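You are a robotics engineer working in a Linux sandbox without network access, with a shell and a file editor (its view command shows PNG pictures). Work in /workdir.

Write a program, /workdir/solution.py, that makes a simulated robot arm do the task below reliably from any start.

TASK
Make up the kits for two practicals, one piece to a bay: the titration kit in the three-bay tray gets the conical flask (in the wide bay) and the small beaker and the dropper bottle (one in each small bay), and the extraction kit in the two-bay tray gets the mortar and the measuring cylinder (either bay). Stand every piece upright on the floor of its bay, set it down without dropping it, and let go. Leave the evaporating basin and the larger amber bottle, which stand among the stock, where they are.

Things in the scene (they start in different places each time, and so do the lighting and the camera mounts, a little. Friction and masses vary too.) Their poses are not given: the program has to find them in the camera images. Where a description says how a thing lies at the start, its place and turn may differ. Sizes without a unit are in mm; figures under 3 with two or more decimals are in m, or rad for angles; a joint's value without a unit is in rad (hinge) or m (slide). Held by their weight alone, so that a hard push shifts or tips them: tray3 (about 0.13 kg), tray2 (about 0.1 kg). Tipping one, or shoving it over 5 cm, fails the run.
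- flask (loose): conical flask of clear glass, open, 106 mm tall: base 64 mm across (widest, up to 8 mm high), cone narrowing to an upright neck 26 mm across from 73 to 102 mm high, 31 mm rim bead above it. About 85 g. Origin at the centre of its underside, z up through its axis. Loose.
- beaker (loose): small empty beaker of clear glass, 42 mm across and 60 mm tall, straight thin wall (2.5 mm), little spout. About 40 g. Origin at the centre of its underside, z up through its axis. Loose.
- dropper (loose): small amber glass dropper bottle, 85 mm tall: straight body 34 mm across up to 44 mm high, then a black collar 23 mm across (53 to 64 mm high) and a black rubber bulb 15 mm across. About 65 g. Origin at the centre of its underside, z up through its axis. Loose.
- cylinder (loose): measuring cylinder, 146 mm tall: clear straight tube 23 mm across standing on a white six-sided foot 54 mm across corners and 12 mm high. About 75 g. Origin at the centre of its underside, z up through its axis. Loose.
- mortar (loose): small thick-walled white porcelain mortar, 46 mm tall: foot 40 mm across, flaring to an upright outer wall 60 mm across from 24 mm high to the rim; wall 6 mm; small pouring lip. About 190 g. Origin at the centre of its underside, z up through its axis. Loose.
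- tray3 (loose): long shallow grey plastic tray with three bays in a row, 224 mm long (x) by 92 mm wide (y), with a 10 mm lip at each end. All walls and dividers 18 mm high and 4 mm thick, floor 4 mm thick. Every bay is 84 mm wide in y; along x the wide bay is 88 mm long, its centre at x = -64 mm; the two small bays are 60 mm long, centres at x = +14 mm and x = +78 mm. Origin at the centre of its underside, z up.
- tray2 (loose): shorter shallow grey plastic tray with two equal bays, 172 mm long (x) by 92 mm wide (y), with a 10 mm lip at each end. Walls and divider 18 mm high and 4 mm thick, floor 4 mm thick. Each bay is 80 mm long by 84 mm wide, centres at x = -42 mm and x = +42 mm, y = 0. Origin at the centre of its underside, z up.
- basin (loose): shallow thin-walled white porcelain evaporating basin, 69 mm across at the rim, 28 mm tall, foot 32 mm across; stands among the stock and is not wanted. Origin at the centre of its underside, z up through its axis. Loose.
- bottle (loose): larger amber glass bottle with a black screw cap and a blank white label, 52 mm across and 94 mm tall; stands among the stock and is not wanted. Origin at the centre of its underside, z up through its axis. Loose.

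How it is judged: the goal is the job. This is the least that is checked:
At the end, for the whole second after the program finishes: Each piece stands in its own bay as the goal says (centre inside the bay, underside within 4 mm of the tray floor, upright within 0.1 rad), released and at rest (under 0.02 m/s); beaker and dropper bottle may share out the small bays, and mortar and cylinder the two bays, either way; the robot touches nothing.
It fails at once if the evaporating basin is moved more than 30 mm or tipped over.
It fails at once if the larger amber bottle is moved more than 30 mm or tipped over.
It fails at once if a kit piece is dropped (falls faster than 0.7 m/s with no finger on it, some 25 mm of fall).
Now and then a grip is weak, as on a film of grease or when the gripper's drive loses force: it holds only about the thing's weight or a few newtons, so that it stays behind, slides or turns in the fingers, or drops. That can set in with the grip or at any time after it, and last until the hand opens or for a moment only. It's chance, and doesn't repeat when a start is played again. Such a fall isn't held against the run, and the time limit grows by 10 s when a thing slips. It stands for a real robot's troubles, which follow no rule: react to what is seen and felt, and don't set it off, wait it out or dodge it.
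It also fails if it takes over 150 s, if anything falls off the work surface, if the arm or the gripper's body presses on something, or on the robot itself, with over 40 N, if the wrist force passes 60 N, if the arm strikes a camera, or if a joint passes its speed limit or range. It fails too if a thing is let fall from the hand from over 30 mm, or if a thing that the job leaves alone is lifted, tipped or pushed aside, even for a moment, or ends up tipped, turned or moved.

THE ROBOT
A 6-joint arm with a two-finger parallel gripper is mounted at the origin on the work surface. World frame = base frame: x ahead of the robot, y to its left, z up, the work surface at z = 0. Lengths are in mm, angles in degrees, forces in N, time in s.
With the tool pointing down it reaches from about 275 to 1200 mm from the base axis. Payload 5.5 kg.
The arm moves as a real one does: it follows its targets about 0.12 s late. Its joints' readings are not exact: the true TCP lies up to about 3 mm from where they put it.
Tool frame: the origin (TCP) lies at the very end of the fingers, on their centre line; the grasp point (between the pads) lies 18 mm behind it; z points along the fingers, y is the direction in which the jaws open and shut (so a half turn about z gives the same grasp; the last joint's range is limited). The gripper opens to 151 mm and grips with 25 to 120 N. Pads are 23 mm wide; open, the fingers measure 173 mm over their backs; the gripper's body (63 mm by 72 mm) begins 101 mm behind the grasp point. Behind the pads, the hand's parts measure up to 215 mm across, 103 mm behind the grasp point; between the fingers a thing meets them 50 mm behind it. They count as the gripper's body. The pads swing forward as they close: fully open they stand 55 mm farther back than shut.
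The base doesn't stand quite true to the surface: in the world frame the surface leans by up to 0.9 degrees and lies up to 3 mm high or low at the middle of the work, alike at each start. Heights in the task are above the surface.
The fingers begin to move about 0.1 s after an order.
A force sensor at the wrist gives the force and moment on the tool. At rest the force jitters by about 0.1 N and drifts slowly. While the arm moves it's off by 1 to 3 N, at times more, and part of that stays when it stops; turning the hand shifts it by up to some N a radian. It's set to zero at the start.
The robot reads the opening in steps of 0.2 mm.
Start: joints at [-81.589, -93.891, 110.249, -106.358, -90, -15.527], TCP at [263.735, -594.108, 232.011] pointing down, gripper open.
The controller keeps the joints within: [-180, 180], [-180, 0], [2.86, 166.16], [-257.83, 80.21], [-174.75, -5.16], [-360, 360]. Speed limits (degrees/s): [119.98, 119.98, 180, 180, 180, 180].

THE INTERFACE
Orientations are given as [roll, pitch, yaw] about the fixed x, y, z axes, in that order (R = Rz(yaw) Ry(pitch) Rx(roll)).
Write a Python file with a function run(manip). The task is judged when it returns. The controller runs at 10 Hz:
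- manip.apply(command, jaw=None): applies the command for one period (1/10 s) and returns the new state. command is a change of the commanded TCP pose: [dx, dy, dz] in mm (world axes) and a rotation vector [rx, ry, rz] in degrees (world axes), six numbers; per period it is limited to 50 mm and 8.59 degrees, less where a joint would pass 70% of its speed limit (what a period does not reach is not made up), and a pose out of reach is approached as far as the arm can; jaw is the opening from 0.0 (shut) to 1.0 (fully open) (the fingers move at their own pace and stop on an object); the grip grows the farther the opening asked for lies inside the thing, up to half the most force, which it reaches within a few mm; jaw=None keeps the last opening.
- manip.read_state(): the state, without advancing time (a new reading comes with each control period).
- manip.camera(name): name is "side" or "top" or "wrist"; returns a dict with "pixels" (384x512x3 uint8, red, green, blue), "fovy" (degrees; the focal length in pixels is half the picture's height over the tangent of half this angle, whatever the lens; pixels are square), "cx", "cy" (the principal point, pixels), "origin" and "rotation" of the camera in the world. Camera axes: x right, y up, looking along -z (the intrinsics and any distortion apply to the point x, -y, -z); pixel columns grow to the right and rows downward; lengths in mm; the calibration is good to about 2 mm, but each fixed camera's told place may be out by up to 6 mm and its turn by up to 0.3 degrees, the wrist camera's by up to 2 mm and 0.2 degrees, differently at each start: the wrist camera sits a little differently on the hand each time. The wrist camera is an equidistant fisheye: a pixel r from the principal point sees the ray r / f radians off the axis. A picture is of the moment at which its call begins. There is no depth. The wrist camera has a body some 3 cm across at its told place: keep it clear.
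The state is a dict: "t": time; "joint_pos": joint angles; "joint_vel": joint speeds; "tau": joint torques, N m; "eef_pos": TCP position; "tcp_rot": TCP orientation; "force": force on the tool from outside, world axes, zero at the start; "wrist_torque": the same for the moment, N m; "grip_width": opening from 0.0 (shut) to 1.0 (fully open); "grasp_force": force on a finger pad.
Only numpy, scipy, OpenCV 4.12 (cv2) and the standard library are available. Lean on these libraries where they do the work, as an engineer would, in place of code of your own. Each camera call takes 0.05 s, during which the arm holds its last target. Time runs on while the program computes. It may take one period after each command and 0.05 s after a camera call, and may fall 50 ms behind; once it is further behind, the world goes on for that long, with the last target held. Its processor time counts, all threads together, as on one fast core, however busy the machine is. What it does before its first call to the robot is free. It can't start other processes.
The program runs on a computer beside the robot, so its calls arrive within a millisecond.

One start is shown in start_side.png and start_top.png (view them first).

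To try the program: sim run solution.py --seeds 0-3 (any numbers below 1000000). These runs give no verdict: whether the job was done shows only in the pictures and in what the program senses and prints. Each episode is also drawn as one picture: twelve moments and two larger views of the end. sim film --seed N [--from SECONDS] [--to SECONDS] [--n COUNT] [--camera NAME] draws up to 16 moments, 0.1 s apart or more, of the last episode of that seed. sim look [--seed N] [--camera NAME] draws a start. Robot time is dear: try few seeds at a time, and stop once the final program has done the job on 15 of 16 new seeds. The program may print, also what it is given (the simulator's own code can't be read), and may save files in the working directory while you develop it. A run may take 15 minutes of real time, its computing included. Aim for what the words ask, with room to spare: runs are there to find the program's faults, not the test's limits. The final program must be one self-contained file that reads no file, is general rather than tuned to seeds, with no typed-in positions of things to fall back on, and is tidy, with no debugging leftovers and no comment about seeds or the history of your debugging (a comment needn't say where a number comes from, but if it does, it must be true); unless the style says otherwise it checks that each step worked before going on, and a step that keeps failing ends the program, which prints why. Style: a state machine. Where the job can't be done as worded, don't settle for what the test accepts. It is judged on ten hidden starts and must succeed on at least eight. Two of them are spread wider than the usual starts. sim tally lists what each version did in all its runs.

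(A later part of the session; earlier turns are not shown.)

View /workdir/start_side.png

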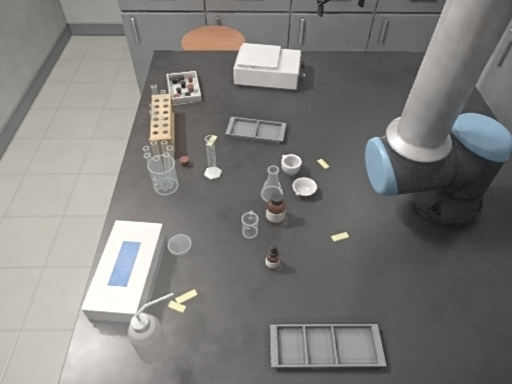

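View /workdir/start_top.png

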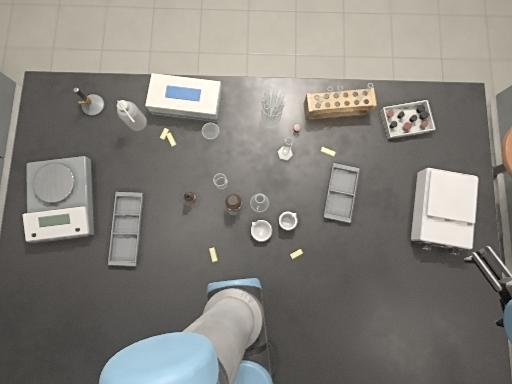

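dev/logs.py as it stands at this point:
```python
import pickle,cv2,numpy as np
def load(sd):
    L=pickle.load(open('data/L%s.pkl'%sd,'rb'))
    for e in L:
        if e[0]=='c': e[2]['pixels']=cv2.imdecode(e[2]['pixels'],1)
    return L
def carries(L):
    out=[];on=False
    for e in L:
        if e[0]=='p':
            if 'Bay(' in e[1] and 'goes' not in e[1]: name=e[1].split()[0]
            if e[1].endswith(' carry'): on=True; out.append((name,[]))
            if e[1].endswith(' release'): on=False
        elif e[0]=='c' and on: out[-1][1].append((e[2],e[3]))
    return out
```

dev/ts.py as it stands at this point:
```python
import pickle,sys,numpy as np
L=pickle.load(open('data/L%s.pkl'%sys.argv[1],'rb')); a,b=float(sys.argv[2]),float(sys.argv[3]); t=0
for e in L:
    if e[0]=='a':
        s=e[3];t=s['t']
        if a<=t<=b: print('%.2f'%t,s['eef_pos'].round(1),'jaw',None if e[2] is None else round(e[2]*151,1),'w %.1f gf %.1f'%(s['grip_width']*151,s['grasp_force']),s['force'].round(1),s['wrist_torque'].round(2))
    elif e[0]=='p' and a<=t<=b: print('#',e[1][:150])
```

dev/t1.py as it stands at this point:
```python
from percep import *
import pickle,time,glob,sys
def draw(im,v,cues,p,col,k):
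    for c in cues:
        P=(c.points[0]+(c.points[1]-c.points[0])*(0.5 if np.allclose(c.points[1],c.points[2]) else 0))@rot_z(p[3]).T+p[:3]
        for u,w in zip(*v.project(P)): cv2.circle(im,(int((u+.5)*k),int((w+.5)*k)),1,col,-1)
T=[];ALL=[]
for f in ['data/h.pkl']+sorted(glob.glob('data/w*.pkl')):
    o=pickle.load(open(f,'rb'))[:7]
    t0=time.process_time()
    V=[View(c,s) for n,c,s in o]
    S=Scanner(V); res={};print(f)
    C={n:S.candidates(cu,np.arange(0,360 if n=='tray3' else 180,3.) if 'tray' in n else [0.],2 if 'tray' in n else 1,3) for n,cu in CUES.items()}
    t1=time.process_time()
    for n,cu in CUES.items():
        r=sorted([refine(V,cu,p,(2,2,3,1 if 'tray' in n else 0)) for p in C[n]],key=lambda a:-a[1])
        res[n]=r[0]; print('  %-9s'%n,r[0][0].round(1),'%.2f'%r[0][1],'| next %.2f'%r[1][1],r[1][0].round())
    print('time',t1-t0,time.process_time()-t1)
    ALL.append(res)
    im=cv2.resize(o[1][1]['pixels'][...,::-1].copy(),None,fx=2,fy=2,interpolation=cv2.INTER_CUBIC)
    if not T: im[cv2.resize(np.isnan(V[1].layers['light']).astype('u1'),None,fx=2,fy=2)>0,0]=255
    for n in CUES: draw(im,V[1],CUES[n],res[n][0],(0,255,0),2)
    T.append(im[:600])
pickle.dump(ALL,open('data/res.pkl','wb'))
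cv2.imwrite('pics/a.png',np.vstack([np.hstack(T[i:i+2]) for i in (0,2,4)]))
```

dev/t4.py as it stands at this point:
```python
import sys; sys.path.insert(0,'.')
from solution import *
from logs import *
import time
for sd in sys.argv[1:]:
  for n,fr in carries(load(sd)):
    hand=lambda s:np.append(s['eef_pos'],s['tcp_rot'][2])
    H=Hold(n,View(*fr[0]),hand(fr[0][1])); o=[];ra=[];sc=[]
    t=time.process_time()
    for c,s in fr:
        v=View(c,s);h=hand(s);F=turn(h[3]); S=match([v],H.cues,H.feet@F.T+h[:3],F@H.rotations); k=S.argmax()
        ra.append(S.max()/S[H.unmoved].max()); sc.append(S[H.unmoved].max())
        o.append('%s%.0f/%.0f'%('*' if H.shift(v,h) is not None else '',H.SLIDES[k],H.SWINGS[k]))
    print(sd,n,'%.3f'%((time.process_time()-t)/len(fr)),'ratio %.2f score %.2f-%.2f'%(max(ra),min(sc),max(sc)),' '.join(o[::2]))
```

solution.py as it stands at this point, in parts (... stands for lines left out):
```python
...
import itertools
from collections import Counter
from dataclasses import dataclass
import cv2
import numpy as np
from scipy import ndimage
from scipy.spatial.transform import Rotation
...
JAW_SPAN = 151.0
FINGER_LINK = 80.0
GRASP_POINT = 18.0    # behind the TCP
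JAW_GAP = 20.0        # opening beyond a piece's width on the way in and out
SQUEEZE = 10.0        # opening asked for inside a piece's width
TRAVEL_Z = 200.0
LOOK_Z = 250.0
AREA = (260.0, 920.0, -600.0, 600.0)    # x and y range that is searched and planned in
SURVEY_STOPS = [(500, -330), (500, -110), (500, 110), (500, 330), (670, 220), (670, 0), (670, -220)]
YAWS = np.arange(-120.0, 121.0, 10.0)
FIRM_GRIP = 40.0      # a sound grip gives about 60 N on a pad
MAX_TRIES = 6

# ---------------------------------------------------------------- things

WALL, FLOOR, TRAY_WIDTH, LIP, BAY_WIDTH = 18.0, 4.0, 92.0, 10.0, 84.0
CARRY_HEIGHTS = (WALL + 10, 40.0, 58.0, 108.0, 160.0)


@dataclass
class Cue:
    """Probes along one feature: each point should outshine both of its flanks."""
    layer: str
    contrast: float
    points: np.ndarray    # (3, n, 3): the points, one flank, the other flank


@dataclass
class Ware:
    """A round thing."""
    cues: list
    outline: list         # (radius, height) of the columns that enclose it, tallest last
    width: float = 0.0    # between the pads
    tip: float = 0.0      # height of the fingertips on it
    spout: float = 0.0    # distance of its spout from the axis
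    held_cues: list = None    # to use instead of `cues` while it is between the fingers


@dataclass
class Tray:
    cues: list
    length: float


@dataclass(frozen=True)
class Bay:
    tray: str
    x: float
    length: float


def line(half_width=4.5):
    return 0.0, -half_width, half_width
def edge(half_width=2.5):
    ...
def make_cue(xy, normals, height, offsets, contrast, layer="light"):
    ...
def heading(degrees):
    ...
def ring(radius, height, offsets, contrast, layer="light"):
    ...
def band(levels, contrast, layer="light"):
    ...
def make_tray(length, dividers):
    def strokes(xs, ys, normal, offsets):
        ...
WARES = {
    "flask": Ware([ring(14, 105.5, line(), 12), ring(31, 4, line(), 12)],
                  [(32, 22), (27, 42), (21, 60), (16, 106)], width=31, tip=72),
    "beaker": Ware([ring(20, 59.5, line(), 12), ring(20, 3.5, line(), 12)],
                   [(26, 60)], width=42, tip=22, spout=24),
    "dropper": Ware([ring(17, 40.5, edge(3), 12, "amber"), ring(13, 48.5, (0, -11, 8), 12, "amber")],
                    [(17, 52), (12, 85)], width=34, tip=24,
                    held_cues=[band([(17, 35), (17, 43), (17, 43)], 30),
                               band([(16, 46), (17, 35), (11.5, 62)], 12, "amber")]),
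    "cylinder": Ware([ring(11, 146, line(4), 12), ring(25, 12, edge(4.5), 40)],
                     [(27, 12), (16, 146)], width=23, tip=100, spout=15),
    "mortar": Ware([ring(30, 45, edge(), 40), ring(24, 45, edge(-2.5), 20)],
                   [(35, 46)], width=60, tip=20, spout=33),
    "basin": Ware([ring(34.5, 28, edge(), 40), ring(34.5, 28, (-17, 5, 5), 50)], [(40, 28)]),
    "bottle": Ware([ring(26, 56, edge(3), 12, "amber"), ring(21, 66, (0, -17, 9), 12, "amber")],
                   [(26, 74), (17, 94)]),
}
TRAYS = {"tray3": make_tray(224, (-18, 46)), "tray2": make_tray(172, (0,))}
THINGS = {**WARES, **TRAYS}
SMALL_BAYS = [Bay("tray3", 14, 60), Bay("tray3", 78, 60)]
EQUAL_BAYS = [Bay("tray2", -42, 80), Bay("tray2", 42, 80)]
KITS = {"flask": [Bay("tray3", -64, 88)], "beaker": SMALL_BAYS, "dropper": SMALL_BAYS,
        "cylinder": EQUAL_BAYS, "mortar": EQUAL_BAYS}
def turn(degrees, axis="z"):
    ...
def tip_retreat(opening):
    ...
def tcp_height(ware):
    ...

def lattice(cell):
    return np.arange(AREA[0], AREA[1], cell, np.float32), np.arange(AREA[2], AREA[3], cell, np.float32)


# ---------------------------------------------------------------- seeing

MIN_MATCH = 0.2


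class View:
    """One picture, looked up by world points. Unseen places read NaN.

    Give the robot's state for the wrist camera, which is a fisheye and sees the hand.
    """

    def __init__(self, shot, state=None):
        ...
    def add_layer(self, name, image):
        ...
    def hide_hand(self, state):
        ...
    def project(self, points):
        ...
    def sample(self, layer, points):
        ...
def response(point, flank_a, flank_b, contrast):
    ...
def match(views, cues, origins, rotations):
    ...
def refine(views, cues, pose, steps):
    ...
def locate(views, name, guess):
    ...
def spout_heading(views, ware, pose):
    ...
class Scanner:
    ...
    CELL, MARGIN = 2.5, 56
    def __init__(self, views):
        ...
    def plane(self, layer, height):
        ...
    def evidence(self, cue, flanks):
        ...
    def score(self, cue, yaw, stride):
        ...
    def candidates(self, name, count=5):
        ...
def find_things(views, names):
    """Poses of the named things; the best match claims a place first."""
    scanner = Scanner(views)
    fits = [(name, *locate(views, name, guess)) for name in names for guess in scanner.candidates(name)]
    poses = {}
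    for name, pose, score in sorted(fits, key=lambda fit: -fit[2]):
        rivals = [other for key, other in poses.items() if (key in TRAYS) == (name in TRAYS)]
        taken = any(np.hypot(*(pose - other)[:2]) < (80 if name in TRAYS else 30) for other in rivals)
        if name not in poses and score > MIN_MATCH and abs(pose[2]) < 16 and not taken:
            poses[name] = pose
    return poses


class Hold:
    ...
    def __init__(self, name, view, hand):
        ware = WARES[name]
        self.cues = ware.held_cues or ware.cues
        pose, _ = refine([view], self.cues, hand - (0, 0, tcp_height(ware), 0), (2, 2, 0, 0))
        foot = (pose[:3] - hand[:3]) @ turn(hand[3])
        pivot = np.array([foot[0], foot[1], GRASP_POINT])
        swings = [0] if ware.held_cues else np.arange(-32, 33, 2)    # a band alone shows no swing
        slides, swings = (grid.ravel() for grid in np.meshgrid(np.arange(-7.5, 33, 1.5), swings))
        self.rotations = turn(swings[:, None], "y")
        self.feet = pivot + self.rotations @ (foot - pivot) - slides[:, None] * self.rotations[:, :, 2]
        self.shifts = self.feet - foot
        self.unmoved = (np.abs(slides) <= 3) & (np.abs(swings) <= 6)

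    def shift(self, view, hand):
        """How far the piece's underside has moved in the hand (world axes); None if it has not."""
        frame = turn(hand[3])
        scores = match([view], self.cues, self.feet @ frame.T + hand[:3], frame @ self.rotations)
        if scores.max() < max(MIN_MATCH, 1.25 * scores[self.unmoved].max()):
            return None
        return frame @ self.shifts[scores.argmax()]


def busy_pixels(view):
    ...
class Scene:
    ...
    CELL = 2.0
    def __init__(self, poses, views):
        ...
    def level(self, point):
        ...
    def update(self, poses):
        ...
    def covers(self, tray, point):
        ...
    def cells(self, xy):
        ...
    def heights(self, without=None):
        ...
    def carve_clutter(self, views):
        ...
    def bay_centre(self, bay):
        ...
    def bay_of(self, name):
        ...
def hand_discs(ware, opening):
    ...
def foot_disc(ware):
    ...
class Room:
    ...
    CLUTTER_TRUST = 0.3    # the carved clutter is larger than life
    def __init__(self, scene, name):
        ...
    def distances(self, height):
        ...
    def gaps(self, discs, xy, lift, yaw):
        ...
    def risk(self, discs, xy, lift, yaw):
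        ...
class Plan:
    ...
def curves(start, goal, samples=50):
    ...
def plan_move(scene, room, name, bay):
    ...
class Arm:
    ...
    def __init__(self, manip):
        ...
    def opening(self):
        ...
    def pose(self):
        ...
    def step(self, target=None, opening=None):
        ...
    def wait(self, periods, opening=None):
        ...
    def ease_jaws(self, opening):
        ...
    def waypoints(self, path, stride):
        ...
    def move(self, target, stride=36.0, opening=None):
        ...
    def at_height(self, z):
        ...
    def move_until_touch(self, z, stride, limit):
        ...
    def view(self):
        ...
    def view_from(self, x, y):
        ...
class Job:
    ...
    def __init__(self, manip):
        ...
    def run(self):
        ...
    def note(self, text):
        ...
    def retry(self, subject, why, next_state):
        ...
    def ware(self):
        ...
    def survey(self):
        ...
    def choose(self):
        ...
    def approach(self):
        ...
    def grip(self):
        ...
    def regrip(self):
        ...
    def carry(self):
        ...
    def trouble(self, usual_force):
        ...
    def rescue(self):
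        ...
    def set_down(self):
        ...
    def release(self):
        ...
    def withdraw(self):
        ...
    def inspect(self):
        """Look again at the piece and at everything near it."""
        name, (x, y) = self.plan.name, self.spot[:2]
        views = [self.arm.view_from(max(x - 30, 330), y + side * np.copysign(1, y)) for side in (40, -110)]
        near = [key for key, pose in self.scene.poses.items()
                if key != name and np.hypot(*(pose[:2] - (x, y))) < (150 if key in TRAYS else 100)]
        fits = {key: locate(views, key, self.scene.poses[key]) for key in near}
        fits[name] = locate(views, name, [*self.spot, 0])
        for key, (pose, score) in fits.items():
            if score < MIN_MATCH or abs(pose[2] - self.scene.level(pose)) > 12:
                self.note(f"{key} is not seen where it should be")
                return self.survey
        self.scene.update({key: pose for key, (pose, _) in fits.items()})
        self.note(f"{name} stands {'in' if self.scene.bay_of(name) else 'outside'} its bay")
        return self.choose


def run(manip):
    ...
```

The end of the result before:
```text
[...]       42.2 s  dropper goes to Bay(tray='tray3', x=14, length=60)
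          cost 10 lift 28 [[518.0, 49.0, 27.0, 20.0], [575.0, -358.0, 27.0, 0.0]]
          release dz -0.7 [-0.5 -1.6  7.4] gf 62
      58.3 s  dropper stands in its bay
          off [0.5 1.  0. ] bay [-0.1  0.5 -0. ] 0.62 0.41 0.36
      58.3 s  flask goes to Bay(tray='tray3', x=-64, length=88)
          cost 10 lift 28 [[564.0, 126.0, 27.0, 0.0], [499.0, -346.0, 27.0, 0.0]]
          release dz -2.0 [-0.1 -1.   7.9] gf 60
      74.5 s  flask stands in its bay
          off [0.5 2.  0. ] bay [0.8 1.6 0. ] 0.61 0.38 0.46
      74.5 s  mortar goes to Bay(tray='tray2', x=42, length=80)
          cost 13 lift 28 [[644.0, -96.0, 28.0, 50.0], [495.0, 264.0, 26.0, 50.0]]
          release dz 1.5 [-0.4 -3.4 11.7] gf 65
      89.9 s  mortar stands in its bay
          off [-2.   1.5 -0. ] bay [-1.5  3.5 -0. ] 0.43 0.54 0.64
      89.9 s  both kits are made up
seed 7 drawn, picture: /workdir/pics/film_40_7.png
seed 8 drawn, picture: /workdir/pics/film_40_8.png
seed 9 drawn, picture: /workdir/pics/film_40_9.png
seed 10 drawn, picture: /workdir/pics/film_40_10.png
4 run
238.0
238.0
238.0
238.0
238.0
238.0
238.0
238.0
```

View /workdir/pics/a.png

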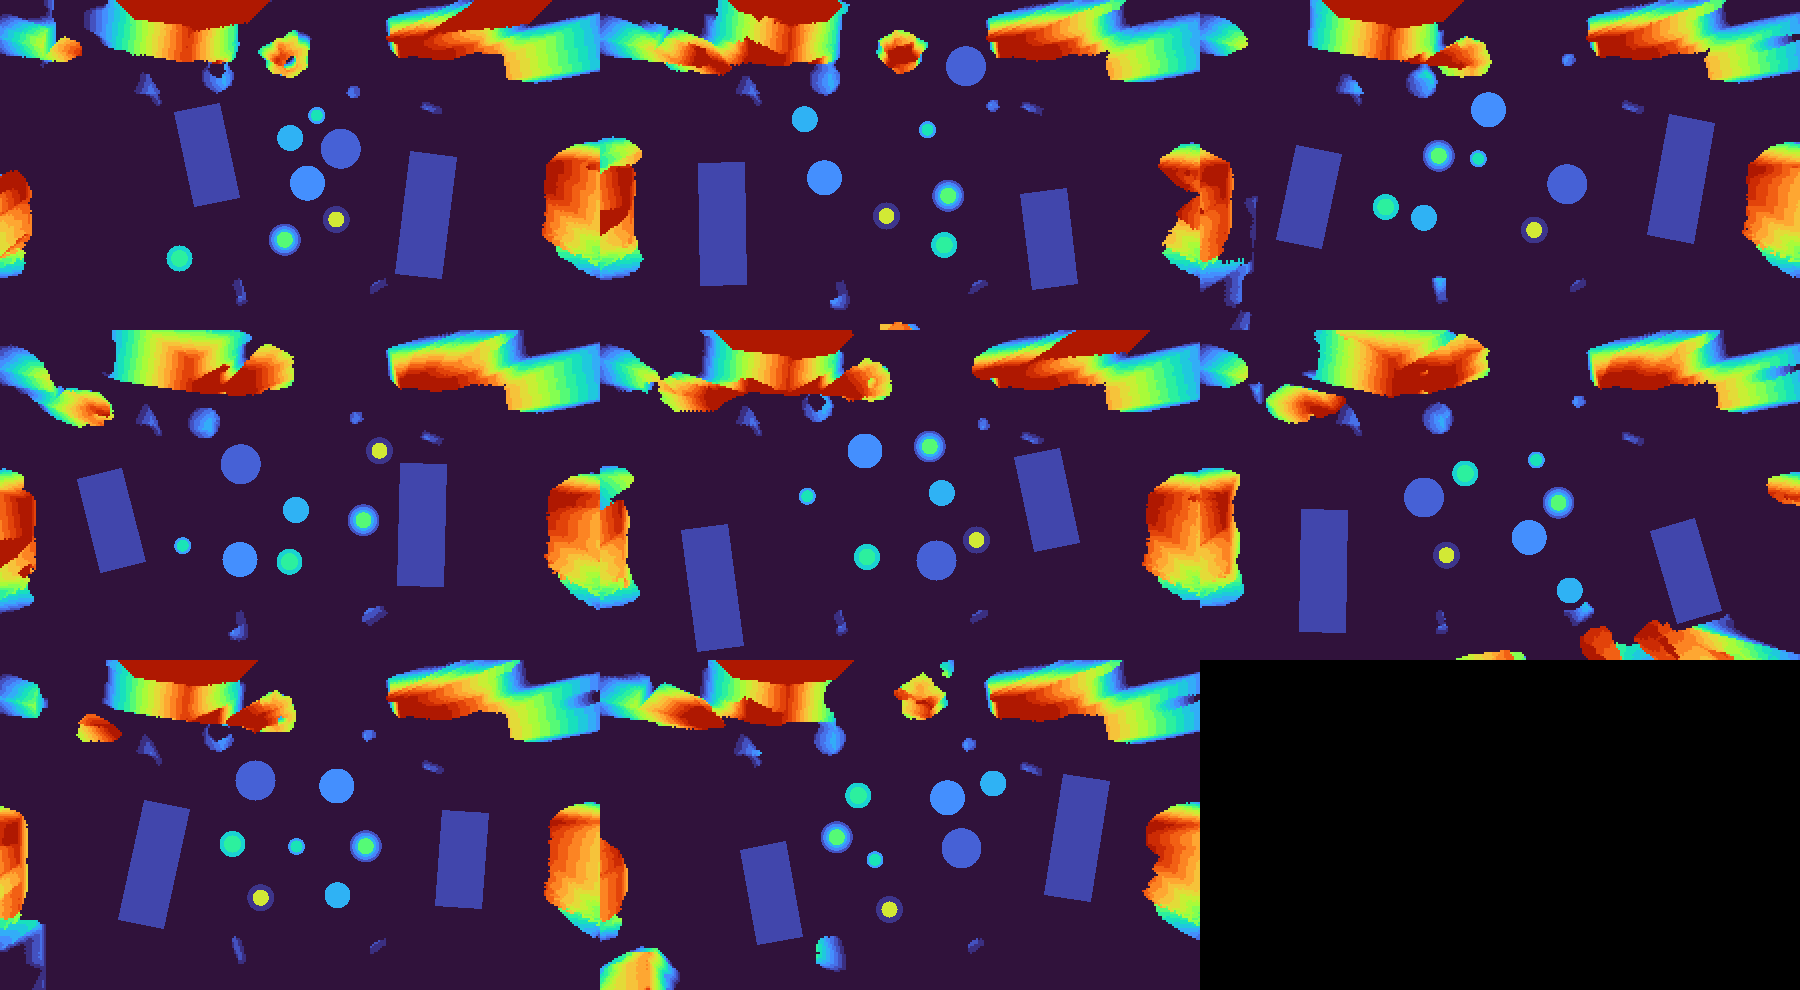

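```bash
cd /workdir; cat > dev/t7.py <<'E'
import sys; sys.path.insert(0,'.')
from solution import *
from logs import *
A=[];B=[]
for sd in sys.argv[1:]:
    L=load(sd); a=[];b=[]
    C=[e for e in L if e[0]=='c'][:9]
    P=find_things([View(e[2],e[3]) for e in C[2:]],THINGS); p=np.array(list(P.values()))
    pl=np.linalg.lstsq(np.column_stack([p[:,:2],np.ones(9)]),p[:,2],rcond=None)[0]
    for e in L:
        if e[0]=='a': s=e[3]
        elif e[0]=='p' and e[1].endswith(' carry'): g=s['eef_pos']
        elif e[0]=='p' and e[1].endswith(' release') and s['grasp_force']>50:
            d=s['eef_pos']-g
            if d[2]<15: a.append([d[0],d[1]]);b.append(d[2]-4)
    A+=a;B+=b; x=np.linalg.lstsq(np.column_stack([a,np.ones(len(a))]),b,rcond=None)[0]
    print(sd,'touch',x.round(4),'vision',pl[:2].round(4),'mid %.1f'%(pl[2]+550*pl[0]))
A=np.column_stack([A,np.ones(len(A))]);x=np.linalg.lstsq(A,B,rcond=None)[0];print(x,(A@x-B).round(1))
L=load(9);C=[e for e in L if e[0]=='c']
cv2.imwrite('pics/a.png',np.hstack([cv2.resize(e[2]['pixels'][:260,120:400,::-1],None,fx=3,fy=3,interpolation=cv2.INTER_CUBIC) for e in C[-2:]]))
E
python3 dev/t7.py 3 4 5 6 7 8 9 10
```

View /workdir/pics/a.png

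```text
3 touch [ 0.0277 -0.0021  0.5376] vision [ 0.0226 -0.002 ] mid 0.7
4 touch [0.0681 0.0098 6.7504] vision [0.0177 0.0033] mid -1.4
5 touch [0.0162 0.0043 0.3174] vision [0.0171 0.0013] mid -0.6
6 touch [0.0201 0.0055 0.3848] vision [0.019  0.0012] mid 1.7
7 touch [0.0158 0.0044 0.259 ] vision [0.0212 0.0001] mid 0.6
8 touch [0.0101 0.0055 0.4172] vision [ 0.014  -0.0002] mid 0.6
9 touch [0.0161 0.0041 0.1682] vision [0.0166 0.0026] mid 1.0
10 touch [0.0163 0.004  0.1757] vision [ 0.0078 -0.0011] mid -1.1
[0.01486307 0.00471243 0.44211224] [-2.7  0.4  0.3  0.3  0.4  0.6 -2.4  0.1  0.6 -0.1  0.3  0.1 -0.2  0.3
  0.1 -0.9  0.1  0.4  0.1  0.4  0.7  0.1  0.4  0.  -3.3  0.7  0.1  0.3
  0.2  0.4  0.   0.7  0.4  0.2  0.5 -0.2  0.   0.7]
```

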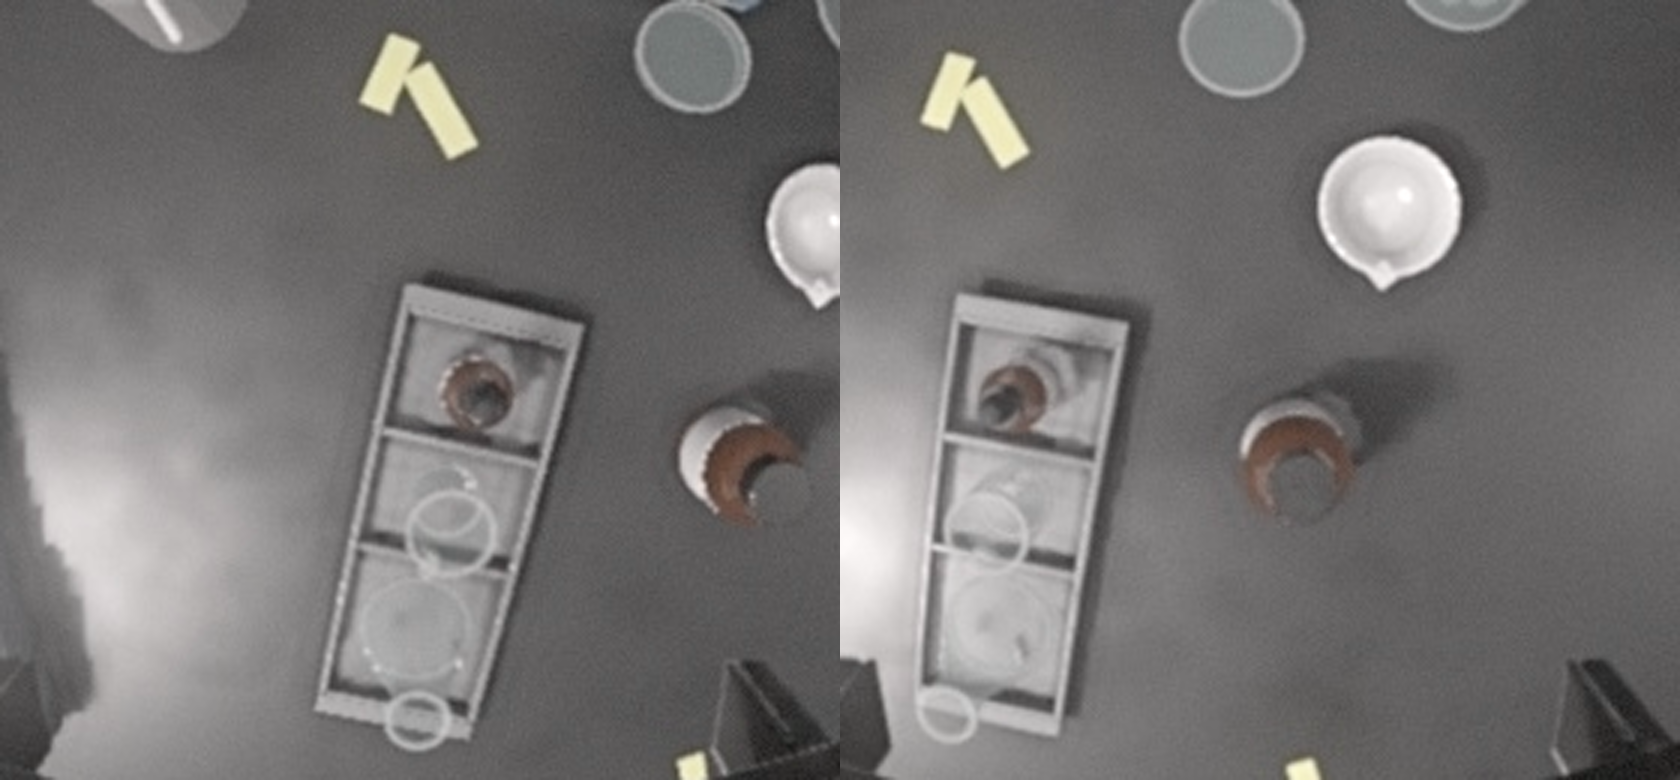

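```bash
cd /workdir; python3 dev/ts.py 8 38.2 39.3; cat > dev/t8.py <<'E'
import sys; sys.path.insert(0,'.')
import solution as S
from solution import *
from logs import *
D=[]
for sd in (7,8,9,10):
    L=load(sd)
    C=[e for e in L if e[0]=='c'][:9]; V=[View(e[2],e[3]) for e in C[2:]]
    sc=Scene(find_things(V,THINGS),V); full={}
    for i,e in enumerate(L):
        if e[0]=='p' and 'goes to' in e[1]: name=e[1].split()[2]; bay=eval(e[1].split('goes to')[1])
        if e[0]=='p' and e[1].endswith(' inspect'):
            full[bay]=name
            V=[View(x[2],x[3]) for x in L[i:i+60] if x[0]=='c'][:2]
            for n in KITS:
                for b in KITS[n]:
                    if b.tray==bay.tray and abs(b.x-bay.x)<100: D.append((n,full.get(b)==n,V,np.append(sc.bay_centre(b),0)))
for c in (12,6,4):
    for n in ('beaker','flask','cylinder'):
        for cu in WARES[n].cues:
            if cu.contrast<20: cu.contrast=c
    print('contrast',c)
    for n in KITS:
        R=[(t,locate(V,n,g)) for m,t,V,g in D if m==n]
        print(' ',n,'present',sorted(round(float(r[1]),2) for t,r in R if t)[:5],'absent',sorted(round(float(r[1]),2) for t,r in R if not t)[-4:])
E
python3 dev/t8.py
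```

```text
38.28 [373.5 353.1  90. ] jaw None w 27.4 gf 60.0 [ 6.5  0.1 -0.4] [ 0.02 -0.02 -0.07]
38.38 [373.5 353.1  86.8] jaw None w 27.4 gf 60.0 [ 7.1  0.2 -0.2] [ 0.02 -0.02 -0.07]
38.48 [373.4 353.1  83.6] jaw None w 27.4 gf 60.0 [ 6.9 -0.1 -0.9] [ 0.02 -0.02 -0.05]
38.58 [373.4 353.1  80.7] jaw None w 27.4 gf 60.0 [ 7.1 -0.  -1.1] [ 0.02 -0.02 -0.06]
38.68 [374.  353.4  79.1] jaw None w 27.6 gf 62.1 [ 4.1  0.7 16.9] [-0.01  1.06 -0.1 ]
38.78 [374.7 353.7  78.9] jaw None w 27.6 gf 62.1 [ 4.   0.4 17.3] [-0.26  0.96 -0.12]
# 38.8 release
#       release dz 6.5 [ 4.   0.4 17.3] gf 62
38.88 [374.1 353.3  79.2] jaw 32.3 w 27.6 gf 60.7 [ 6.7 -1.1  4.1] [-0.52 -0.06 -0.07]
38.98 [373.6 353.2  79.1] jaw 37.0 w 32.4 gf 0.0 [6.6 0.  0.1] [ 0.02  0.   -0.08]
39.08 [373.5 353.1  79.1] jaw 41.7 w 37.1 gf 0.0 [6.7 0.  0. ] [ 0.02 -0.01 -0.07]
39.18 [373.5 353.1  79.1] jaw 46.3 w 41.6 gf 0.0 [6.7 0.2 0.1] [ 0.03 -0.   -0.07]
39.28 [373.5 353.1  79.1] jaw 51.0 w 46.3 gf 0.0 [6.6 0.1 0. ] [ 0.02 -0.01 -0.07]
contrast 12
  flask present [0.24, 0.29, 0.31, 0.34, 0.35] absent [0.05, 0.05]
  beaker present [0.2, 0.24, 0.28, 0.31, 0.37] absent [0.18, 0.18, 0.2, 0.22]
  dropper present [0.25, 0.34, 0.34, 0.35, 0.35] absent [0.02, 0.02, 0.03, 0.03]
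  cylinder present [0.44, 0.52, 0.54, 0.56, 0.56] absent [0.24, 0.24, 0.25, 0.26]
  mortar present [0.63, 0.64, 0.64, 0.64, 0.64] absent [0.19, 0.19, 0.19, 0.23]
contrast 6
  flask present [0.31, 0.39, 0.42, 0.45, 0.46] absent [0.07, 0.07]
  beaker present [0.27, 0.31, 0.37, 0.41, 0.47] absent [0.23, 0.25, 0.25, 0.28]
  dropper present [0.25, 0.34, 0.34, 0.35, 0.35] absent [0.02, 0.02, 0.03, 0.03]
  cylinder present [0.47, 0.57, 0.59, 0.61, 0.61] absent [0.24, 0.25, 0.26, 0.29]
  mortar present [0.63, 0.64, 0.64, 0.64, 0.64] absent [0.19, 0.19, 0.19, 0.23]
contrast 4
  flask present [0.35, 0.44, 0.47, 0.52, 0.53] absent [0.08, 0.08]
  beaker present [0.32, 0.36, 0.43, 0.46, 0.52] absent [0.26, 0.26, 0.29, 0.32]
  dropper present [0.25, 0.34, 0.34, 0.35, 0.35] absent [0.02, 0.02, 0.03, 0.03]
  cylinder present [0.49, 0.6, 0.61, 0.64, 0.64] absent [0.25, 0.26, 0.28, 0.3]
  mortar present [0.63, 0.64, 0.64, 0.64, 0.64] absent [0.19, 0.19, 0.19, 0.23]
```

```bash
cd /workdir; python3 - <<'E'
s=open('dev/t8.py').read()
s=s[:s.index('for c in (12,6,4)')]+'''
def mk(mode):
  def match(views, cues, origins, rotations):
    scores = []
    for cue in cues:
        world = cue.points @ rotations.transpose(0, 2, 1)[:, None] + origins[:, None, None]
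        values = np.stack([view.sample(cue.layer, world) for view in views])
        found = response(values[:, :, 0], values[:, :, 1], values[:, :, 2], cue.contrast)
        if mode==0:
            seen = np.isfinite(found).sum((0, 2)) + 0.3 * found.shape[2]
            scores.append(np.nansum(found, (0, 2)) / seen + 0.02)
        else:
            pp=np.nansum(found,0)/(np.isfinite(found).sum(0)+.3)
            scores.append(np.sqrt(pp).mean(1)**2+0.02)
    return np.prod(scores, 0) ** (1 / len(cues))
  return match
for mode in (0,1):
  S.match=mk(mode)
  for c in (12,6):
    for n in ('beaker','flask','cylinder'):
        for cu in WARES[n].cues:
            if cu.contrast<20: cu.contrast=c
    print('mode',mode,'contrast',c)
    for n in KITS:
        R=[(t,locate(V,n,g),g) for m,t,V,g in D if m==n]
        print(' ',n,'present',sorted(round(float(r[1]),2) for t,r,g in R if t)[:5],'absent',sorted((round(float(r[1]),2),(r[0]-g)[:3].round().tolist()) for t,r,g in R if not t)[-3:])
'''
open('dev/t8.py','w').write(s)
E
python3 dev/t8.py
```

```text
mode 0 contrast 12
  flask present [0.24, 0.29, 0.31, 0.34, 0.35] absent [(0.05, [-0.0, -0.0, 2.0]), (0.05, [2.0, -2.0, 0.0])]
  beaker present [0.2, 0.24, 0.28, 0.31, 0.37] absent [(0.18, [2.0, -1.0, -10.0]), (0.2, [-4.0, -2.0, -3.0]), (0.22, [-2.0, -1.0, -6.0])]
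  dropper present [0.25, 0.34, 0.34, 0.35, 0.35] absent [(0.02, [4.0, -2.0, -1.0]), (0.03, [-5.0, -6.0, -6.0]), (0.03, [4.0, 0.0, 0.0])]
  cylinder present [0.44, 0.52, 0.54, 0.56, 0.56] absent [(0.24, [6.0, -4.0, 1.0]), (0.25, [3.0, 5.0, -5.0]), (0.26, [2.0, -4.0, -6.0])]
  mortar present [0.63, 0.64, 0.64, 0.64, 0.64] absent [(0.19, [-2.0, 1.0, 2.0]), (0.19, [-2.0, 9.0, 16.0]), (0.23, [-8.0, -4.0, 1.0])]
mode 0 contrast 6
  flask present [0.31, 0.39, 0.42, 0.45, 0.46] absent [(0.07, [0.0, -0.0, 4.0]), (0.07, [2.0, -2.0, 0.0])]
  beaker present [0.27, 0.31, 0.37, 0.41, 0.47] absent [(0.25, [-4.0, -2.0, -3.0]), (0.25, [-2.0, 3.0, -3.0]), (0.28, [-2.0, -1.0, -8.0])]
  dropper present [0.25, 0.34, 0.34, 0.35, 0.35] absent [(0.02, [4.0, -2.0, -1.0]), (0.03, [-5.0, -6.0, -6.0]), (0.03, [4.0, 0.0, 0.0])]
  cylinder present [0.47, 0.57, 0.59, 0.61, 0.61] absent [(0.25, [4.0, 4.0, 3.0]), (0.26, [-9.0, -1.0, 10.0]), (0.29, [2.0, -4.0, -4.0])]
  mortar present [0.63, 0.64, 0.64, 0.64, 0.64] absent [(0.19, [-2.0, 1.0, 2.0]), (0.19, [-2.0, 9.0, 16.0]), (0.23, [-8.0, -4.0, 1.0])]
mode 1 contrast 12
  flask present [0.19, 0.24, 0.26, 0.32, 0.33] absent [(0.03, [0.0, -0.0, 4.0]), (0.04, [-2.0, 0.0, 4.0])]
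  beaker present [0.16, 0.19, 0.24, 0.29, 0.33] absent [(0.13, [4.0, 2.0, -4.0]), (0.15, [-2.0, 3.0, -3.0]), (0.17, [-2.0, -2.0, -2.0])]
  dropper present [0.24, 0.32, 0.33, 0.35, 0.35] absent [(0.02, [8.0, -6.0, 2.0]), (0.02, [8.0, 4.0, -6.0]), (0.03, [4.0, 1.0, 3.0])]
  cylinder present [0.44, 0.51, 0.53, 0.55, 0.56] absent [(0.14, [-8.0, -6.0, -5.0]), (0.14, [6.0, 5.0, 2.0]), (0.16, [2.0, -4.0, -8.0])]
  mortar present [0.62, 0.63, 0.63, 0.64, 0.64] absent [(0.14, [-1.0, 3.0, -6.0]), (0.18, [-8.0, -2.0, 14.0]), (0.21, [-6.0, 8.0, 8.0])]
mode 1 contrast 6
  flask present [0.26, 0.31, 0.36, 0.43, 0.45] absent [(0.04, [-2.0, 0.0, 4.0]), (0.04, [0.0, -0.0, 4.0])]
  beaker present [0.22, 0.25, 0.34, 0.38, 0.42] absent [(0.17, [4.0, 2.0, -4.0]), (0.2, [-2.0, 3.0, -3.0]), (0.22, [-2.0, -2.0, -1.0])]
  dropper present [0.24, 0.32, 0.33, 0.35, 0.35] absent [(0.02, [8.0, -6.0, 2.0]), (0.02, [8.0, 4.0, -6.0]), (0.03, [4.0, 1.0, 3.0])]
  cylinder present [0.47, 0.57, 0.59, 0.61, 0.61] absent [(0.16, [5.0, 4.0, 4.0]), (0.17, [-10.0, -1.0, 8.0]), (0.18, [2.0, -4.0, -8.0])]
  mortar present [0.62, 0.63, 0.63, 0.64, 0.64] absent [(0.14, [-1.0, 3.0, -6.0]), (0.18, [-8.0, -2.0, 14.0]), (0.21, [-6.0, 8.0, 8.0])]
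```

```bash
cd /workdir; python3 - <<'E'
s=open('dev/t8.py').read()
s=s[:s.index('for mode in (0,1)')]+'''
S.match=mk(1)
n='beaker'
for nm,cu in dict(rim=[ring(20,59.5,line(),12)],rim3=[ring(20,59.5,line(3.2),12)],rim36=[ring(20,59.5,line(3.2),6)],base=[ring(20,3.5,line(),12)],base3=[ring(20,3.5,line(3.2),6)],both=[ring(20,59.5,line(3.2),8),ring(20,3.5,line(3.2),8)],rrb=[ring(20,59.5,line(3.2),8)]*2+[ring(20,3.5,line(3.2),8)]).items():
        WARES[n].cues=cu
        R=[(t,locate(V,n,g),g) for m,t,V,g in D if m==n]
        print(' ',nm,'present',sorted(round(float(r[1]),2) for t,r,g in R if t)[:5],'absent',sorted(round(float(r[1]),2) for t,r,g in R if not t)[-5:])
'''
open('dev/t9.py','w').write(s)
E
python3 dev/t9.py
```

```text
  rim present [0.39, 0.43, 0.48, 0.51, 0.53] absent [0.22, 0.27, 0.29, 0.31, 0.32]
  rim3 present [0.34, 0.39, 0.44, 0.47, 0.47] absent [0.13, 0.19, 0.2, 0.21, 0.22]
  rim36 present [0.46, 0.52, 0.57, 0.6, 0.61] absent [0.17, 0.25, 0.27, 0.27, 0.3]
  base present [0.11, 0.12, 0.18, 0.19, 0.22] absent [0.08, 0.11, 0.11, 0.12, 0.13]
  base3 present [0.1, 0.15, 0.22, 0.24, 0.24] absent [0.08, 0.09, 0.09, 0.1, 0.13]
  both present [0.12, 0.17, 0.23, 0.29, 0.33] absent [0.08, 0.08, 0.1, 0.12, 0.13]
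  rrb present [0.17, 0.21, 0.28, 0.35, 0.39] absent [0.09, 0.11, 0.13, 0.14, 0.16]
```

```bash
cd /workdir; python3 - <<'E'
s=open('solution.py').read()
def rep(a,b):
    global s
    assert s.count(a)==1,a
    s=s.replace(a,b)
rep('''        seen = np.isfinite(found).sum((0, 2)) + 0.3 * found.shape[2]
        scores.append(np.nansum(found, (0, 2)) / seen + 0.02)
''','''        per_probe = np.nansum(found, 0) / (np.isfinite(found).sum(0) + 0.3)
        scores.append(np.sqrt(per_probe).mean(1) ** 2 + 0.02)    # favours whole outlines over bright parts
''')
a=s.index('@dataclass\nclass Ware'); b=s.index('@dataclass(frozen=True)')
s=s[:a]+'''@dataclass
class Ware:
    """A round thing."""
    cues: list
    min_match: float
    outline: list             # (radius, height) of the columns that enclose it, tallest last
    width: float = 0.0        # between the pads
    tip: float = 0.0          # height of the fingertips on it
    spout: float = 0.0        # distance of its spout from the axis
    held_cues: list = None    # to use instead of `cues` while it is between the fingers
    swing: float = 32.0       # how far these can follow a swing between the pads


@dataclass
class Tray:
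    cues: list
    length: float
    min_match: float = 0.25


'''+s[b:]
a=s.index('WARES = {'); b=s.index('TRAYS = {')
s=s[:a]+'''WARES = {
    "flask": Ware([ring(14, 105.5, line(), 8), ring(31, 4, line(), 8)], 0.16,
                  [(32, 22), (27, 42), (21, 60), (16, 106)], width=31, tip=72),
    # The beaker goes by its rim alone, as its base hardly shows on a tray.
    "beaker": Ware([ring(20, 59.5, line(3.2), 6)], 0.38,
                   [(26, 60)], width=42, tip=22, spout=24,
                   held_cues=[ring(20, 59.5, line(), 12), ring(20, 3.5, line(), 12)]),
    "dropper": Ware([ring(17, 40.5, edge(3), 12, "amber"), ring(13, 48.5, (0, -11, 8), 12, "amber")], 0.15,
                    [(17, 52), (12, 85)], width=34, tip=24, swing=0,
                    held_cues=[band([(17, 35), (17, 43), (17, 43)], 30),
                               band([(16, 46), (17, 35), (11.5, 62)], 12, "amber")]),
    "cylinder": Ware([ring(11, 146, line(4), 12), ring(25, 12, edge(4.5), 40)], 0.28,
                     [(27, 12), (16, 146)], width=23, tip=100, spout=15),
    "mortar": Ware([ring(30, 45, edge(), 40), ring(24, 45, edge(-2.5), 20)], 0.36,
                   [(35, 46)], width=60, tip=20, spout=33),
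    "basin": Ware([ring(34.5, 28, edge(), 40), ring(34.5, 28, (-17, 5, 5), 50)], 0.36, [(40, 28)]),
    "bottle": Ware([ring(26, 56, edge(3), 12, "amber"), ring(21, 66, (0, -17, 9), 12, "amber")], 0.18,
                   [(26, 74), (17, 94)]),
}
'''+s[b:]
rep('''        swings = [0] if ware.held_cues else np.arange(-32, 33, 2)    # a band alone shows no swing
        slides, swings = (grid.ravel() for grid in np.meshgrid(np.arange(-7.5, 33, 1.5), swings))
''','''        grids = np.meshgrid(np.arange(-7.5, 33, 1.5), np.arange(-ware.swing, ware.swing + 1, 2))
        slides, swings = (grid.ravel() for grid in grids)
''')
rep("MIN_MATCH = 0.2\n\n\n","")
rep("max(MIN_MATCH, 1.25 *","max(0.2, 1.3 *")
rep("score > MIN_MATCH and","score > THINGS[name].min_match and")
rep("score < MIN_MATCH or","score < THINGS[key].min_match or")
open('solution.py','w').write(s)
E
cat > dev/t10.py <<'E'
import sys; sys.path.insert(0,'.')
from solution import *
from logs import *
import glob
sets=[[View(c,s) for n,c,s in pickle.load(open(f,'rb'))[:7]] for f in ['data/h.pkl']+sorted(glob.glob('data/w*.pkl'))]
for sd in sys.argv[1:]:
    L=load(sd)
    for i,e in enumerate(L):
        if e[0]=='p' and e[1].endswith(' survey'): sets.append([View(x[2],x[3]) for x in [x for x in L[i:] if x[0]=='c'][:7]])
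R={n:[] for n in THINGS}
for V in sets:
    P=find_things(V,THINGS); S=Scanner(V)
    if len(P)<9: print('missing',THINGS.keys()-P.keys())
    for n in P:
        F=[locate(V,n,g) for g in S.candidates(n)]
        t=locate(V,n,P[n])[1]
        far=[(s,p) for p,s in F if all(np.hypot(*(p-q)[:2])>30 for q in P.values()) and abs(p[2])<16 or (n in TRAYS and np.hypot(*(p-P[n])[:2])>15)]
        oth=[s for p,s in F if np.hypot(*(p-P[n])[:2])>20 and abs(p[2])<16]
        R[n].append((t,max([s for s,p in far],default=0),max(oth,default=0),max([o/t for o in oth],default=0)))
for n in R: r=np.array(R[n]); print(n,'thr',THINGS[n].min_match,'true',np.sort(r[:,0])[:3].round(2),'clutter',np.sort(r[:,1])[-3:].round(2),'any other',r[:,2:].max(0).round(2))
E
python3 dev/t10.py 3 4 5 6 7 8 9 10; sed -i 's/H.SLIDES\[k\],H.SWINGS\[k\]/H.shifts[k][2],H.shifts[k][0]/' dev/t4.py;  python3 dev/t4.py 3 4 5 6 7 8 9 10 | cut -c1-130 | awk '$5>1.03'
```

```text
flask thr 0.16 true [0.34 0.34 0.44] clutter [0.14 0.15 0.17] any other [0.17 0.41]
beaker thr 0.38 true [0.42 0.46 0.5 ] clutter [0.17 0.17 0.18] any other [0.18 0.37]
dropper thr 0.15 true [0.24 0.27 0.29] clutter [0.12 0.13 0.15] any other [0.19 0.64]
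cylinder thr 0.28 true [0.43 0.48 0.5 ] clutter [0.18 0.19 0.22] any other [0.22 0.4 ]
mortar thr 0.36 true [0.55 0.6  0.63] clutter [0.26 0.27 0.27] any other [0.28 0.44]
basin thr 0.36 true [0.53 0.56 0.61] clutter [0.49 0.49 0.5 ] any other [0.56 0.94]
bottle thr 0.18 true [0.27 0.28 0.29] clutter [0.12 0.12 0.21] any other [0.21 0.77]
tray3 thr 0.25 true [0.45 0.45 0.45] clutter [0.28 0.28 0.28] any other [0.28 0.6 ]
tray2 thr 0.25 true [0.37 0.37 0.39] clutter [0.26 0.26 0.26] any other [0.26 0.72]
4 mortar 0.012 ratio 1.10 score 0.27-0.32 -19/-32 -19/-32 -19/-32 -17/-31 -17/-31 -19/-32 -17/-31 -19/-32 -19/-32 -19/-32 -19/-32 
5 mortar 0.011 ratio 6.42 score 0.02-0.29 0/1 -1/1 *-14/0 *-31/-9 *-31/-7 *-27/2 -27/24 -27/-24 -21/-28 8/-7 -22/-24 -22/-34 -10/2
5 mortar 0.011 ratio 7.06 score 0.04-0.29 -3/-2 -4/-3 *-25/-16 *-31/-7 *-30/-2 *-31/0 *-31/2 *-31/4 *-31/2 *-31/2 *-31/2 *-31/2 *-
5 beaker 0.011 ratio 1.39 score 0.04-0.23 0/1 0/1 0/1 0/1 0/1 0/1 0/1 0/1 0/1 0/1 0/1 0/1 0/1 3/2 0/1 0/1 0/1 0/1 2/1
6 cylinder 0.012 ratio 10.92 score 0.03-0.29 0/4 -1/4 *-13/5 *-24/5 *-25/5 *-23/25 *-19/44 *-17/49 *-17/49 *-15/53 *-15/53 *-15/53
7 mortar 0.011 ratio 1.17 score 0.25-0.28 -19/-32 -19/-32 -19/-32 -19/-32 -19/-32 -19/-32 -19/-32 -19/-32 -19/-32 -19/-32 -19/-32 
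8 mortar 0.011 ratio 1.10 score 0.23-0.26 -14/-29 -15/-30 -15/-30 -15/-30 -15/-30 -15/-30 -14/-29 -15/-30 -14/-29 -14/-29 -13/-28 
8 flask 0.011 ratio 1.05 score 0.10-0.25 0/0 0/0 0/0 3/3 3/3 3/3 3/3 0/0 0/0 -3/0 -2/0 -4/0 -3/0 -2/0 -2/0 -2/0 -2/0 -2/0 -4/0 -4/
```

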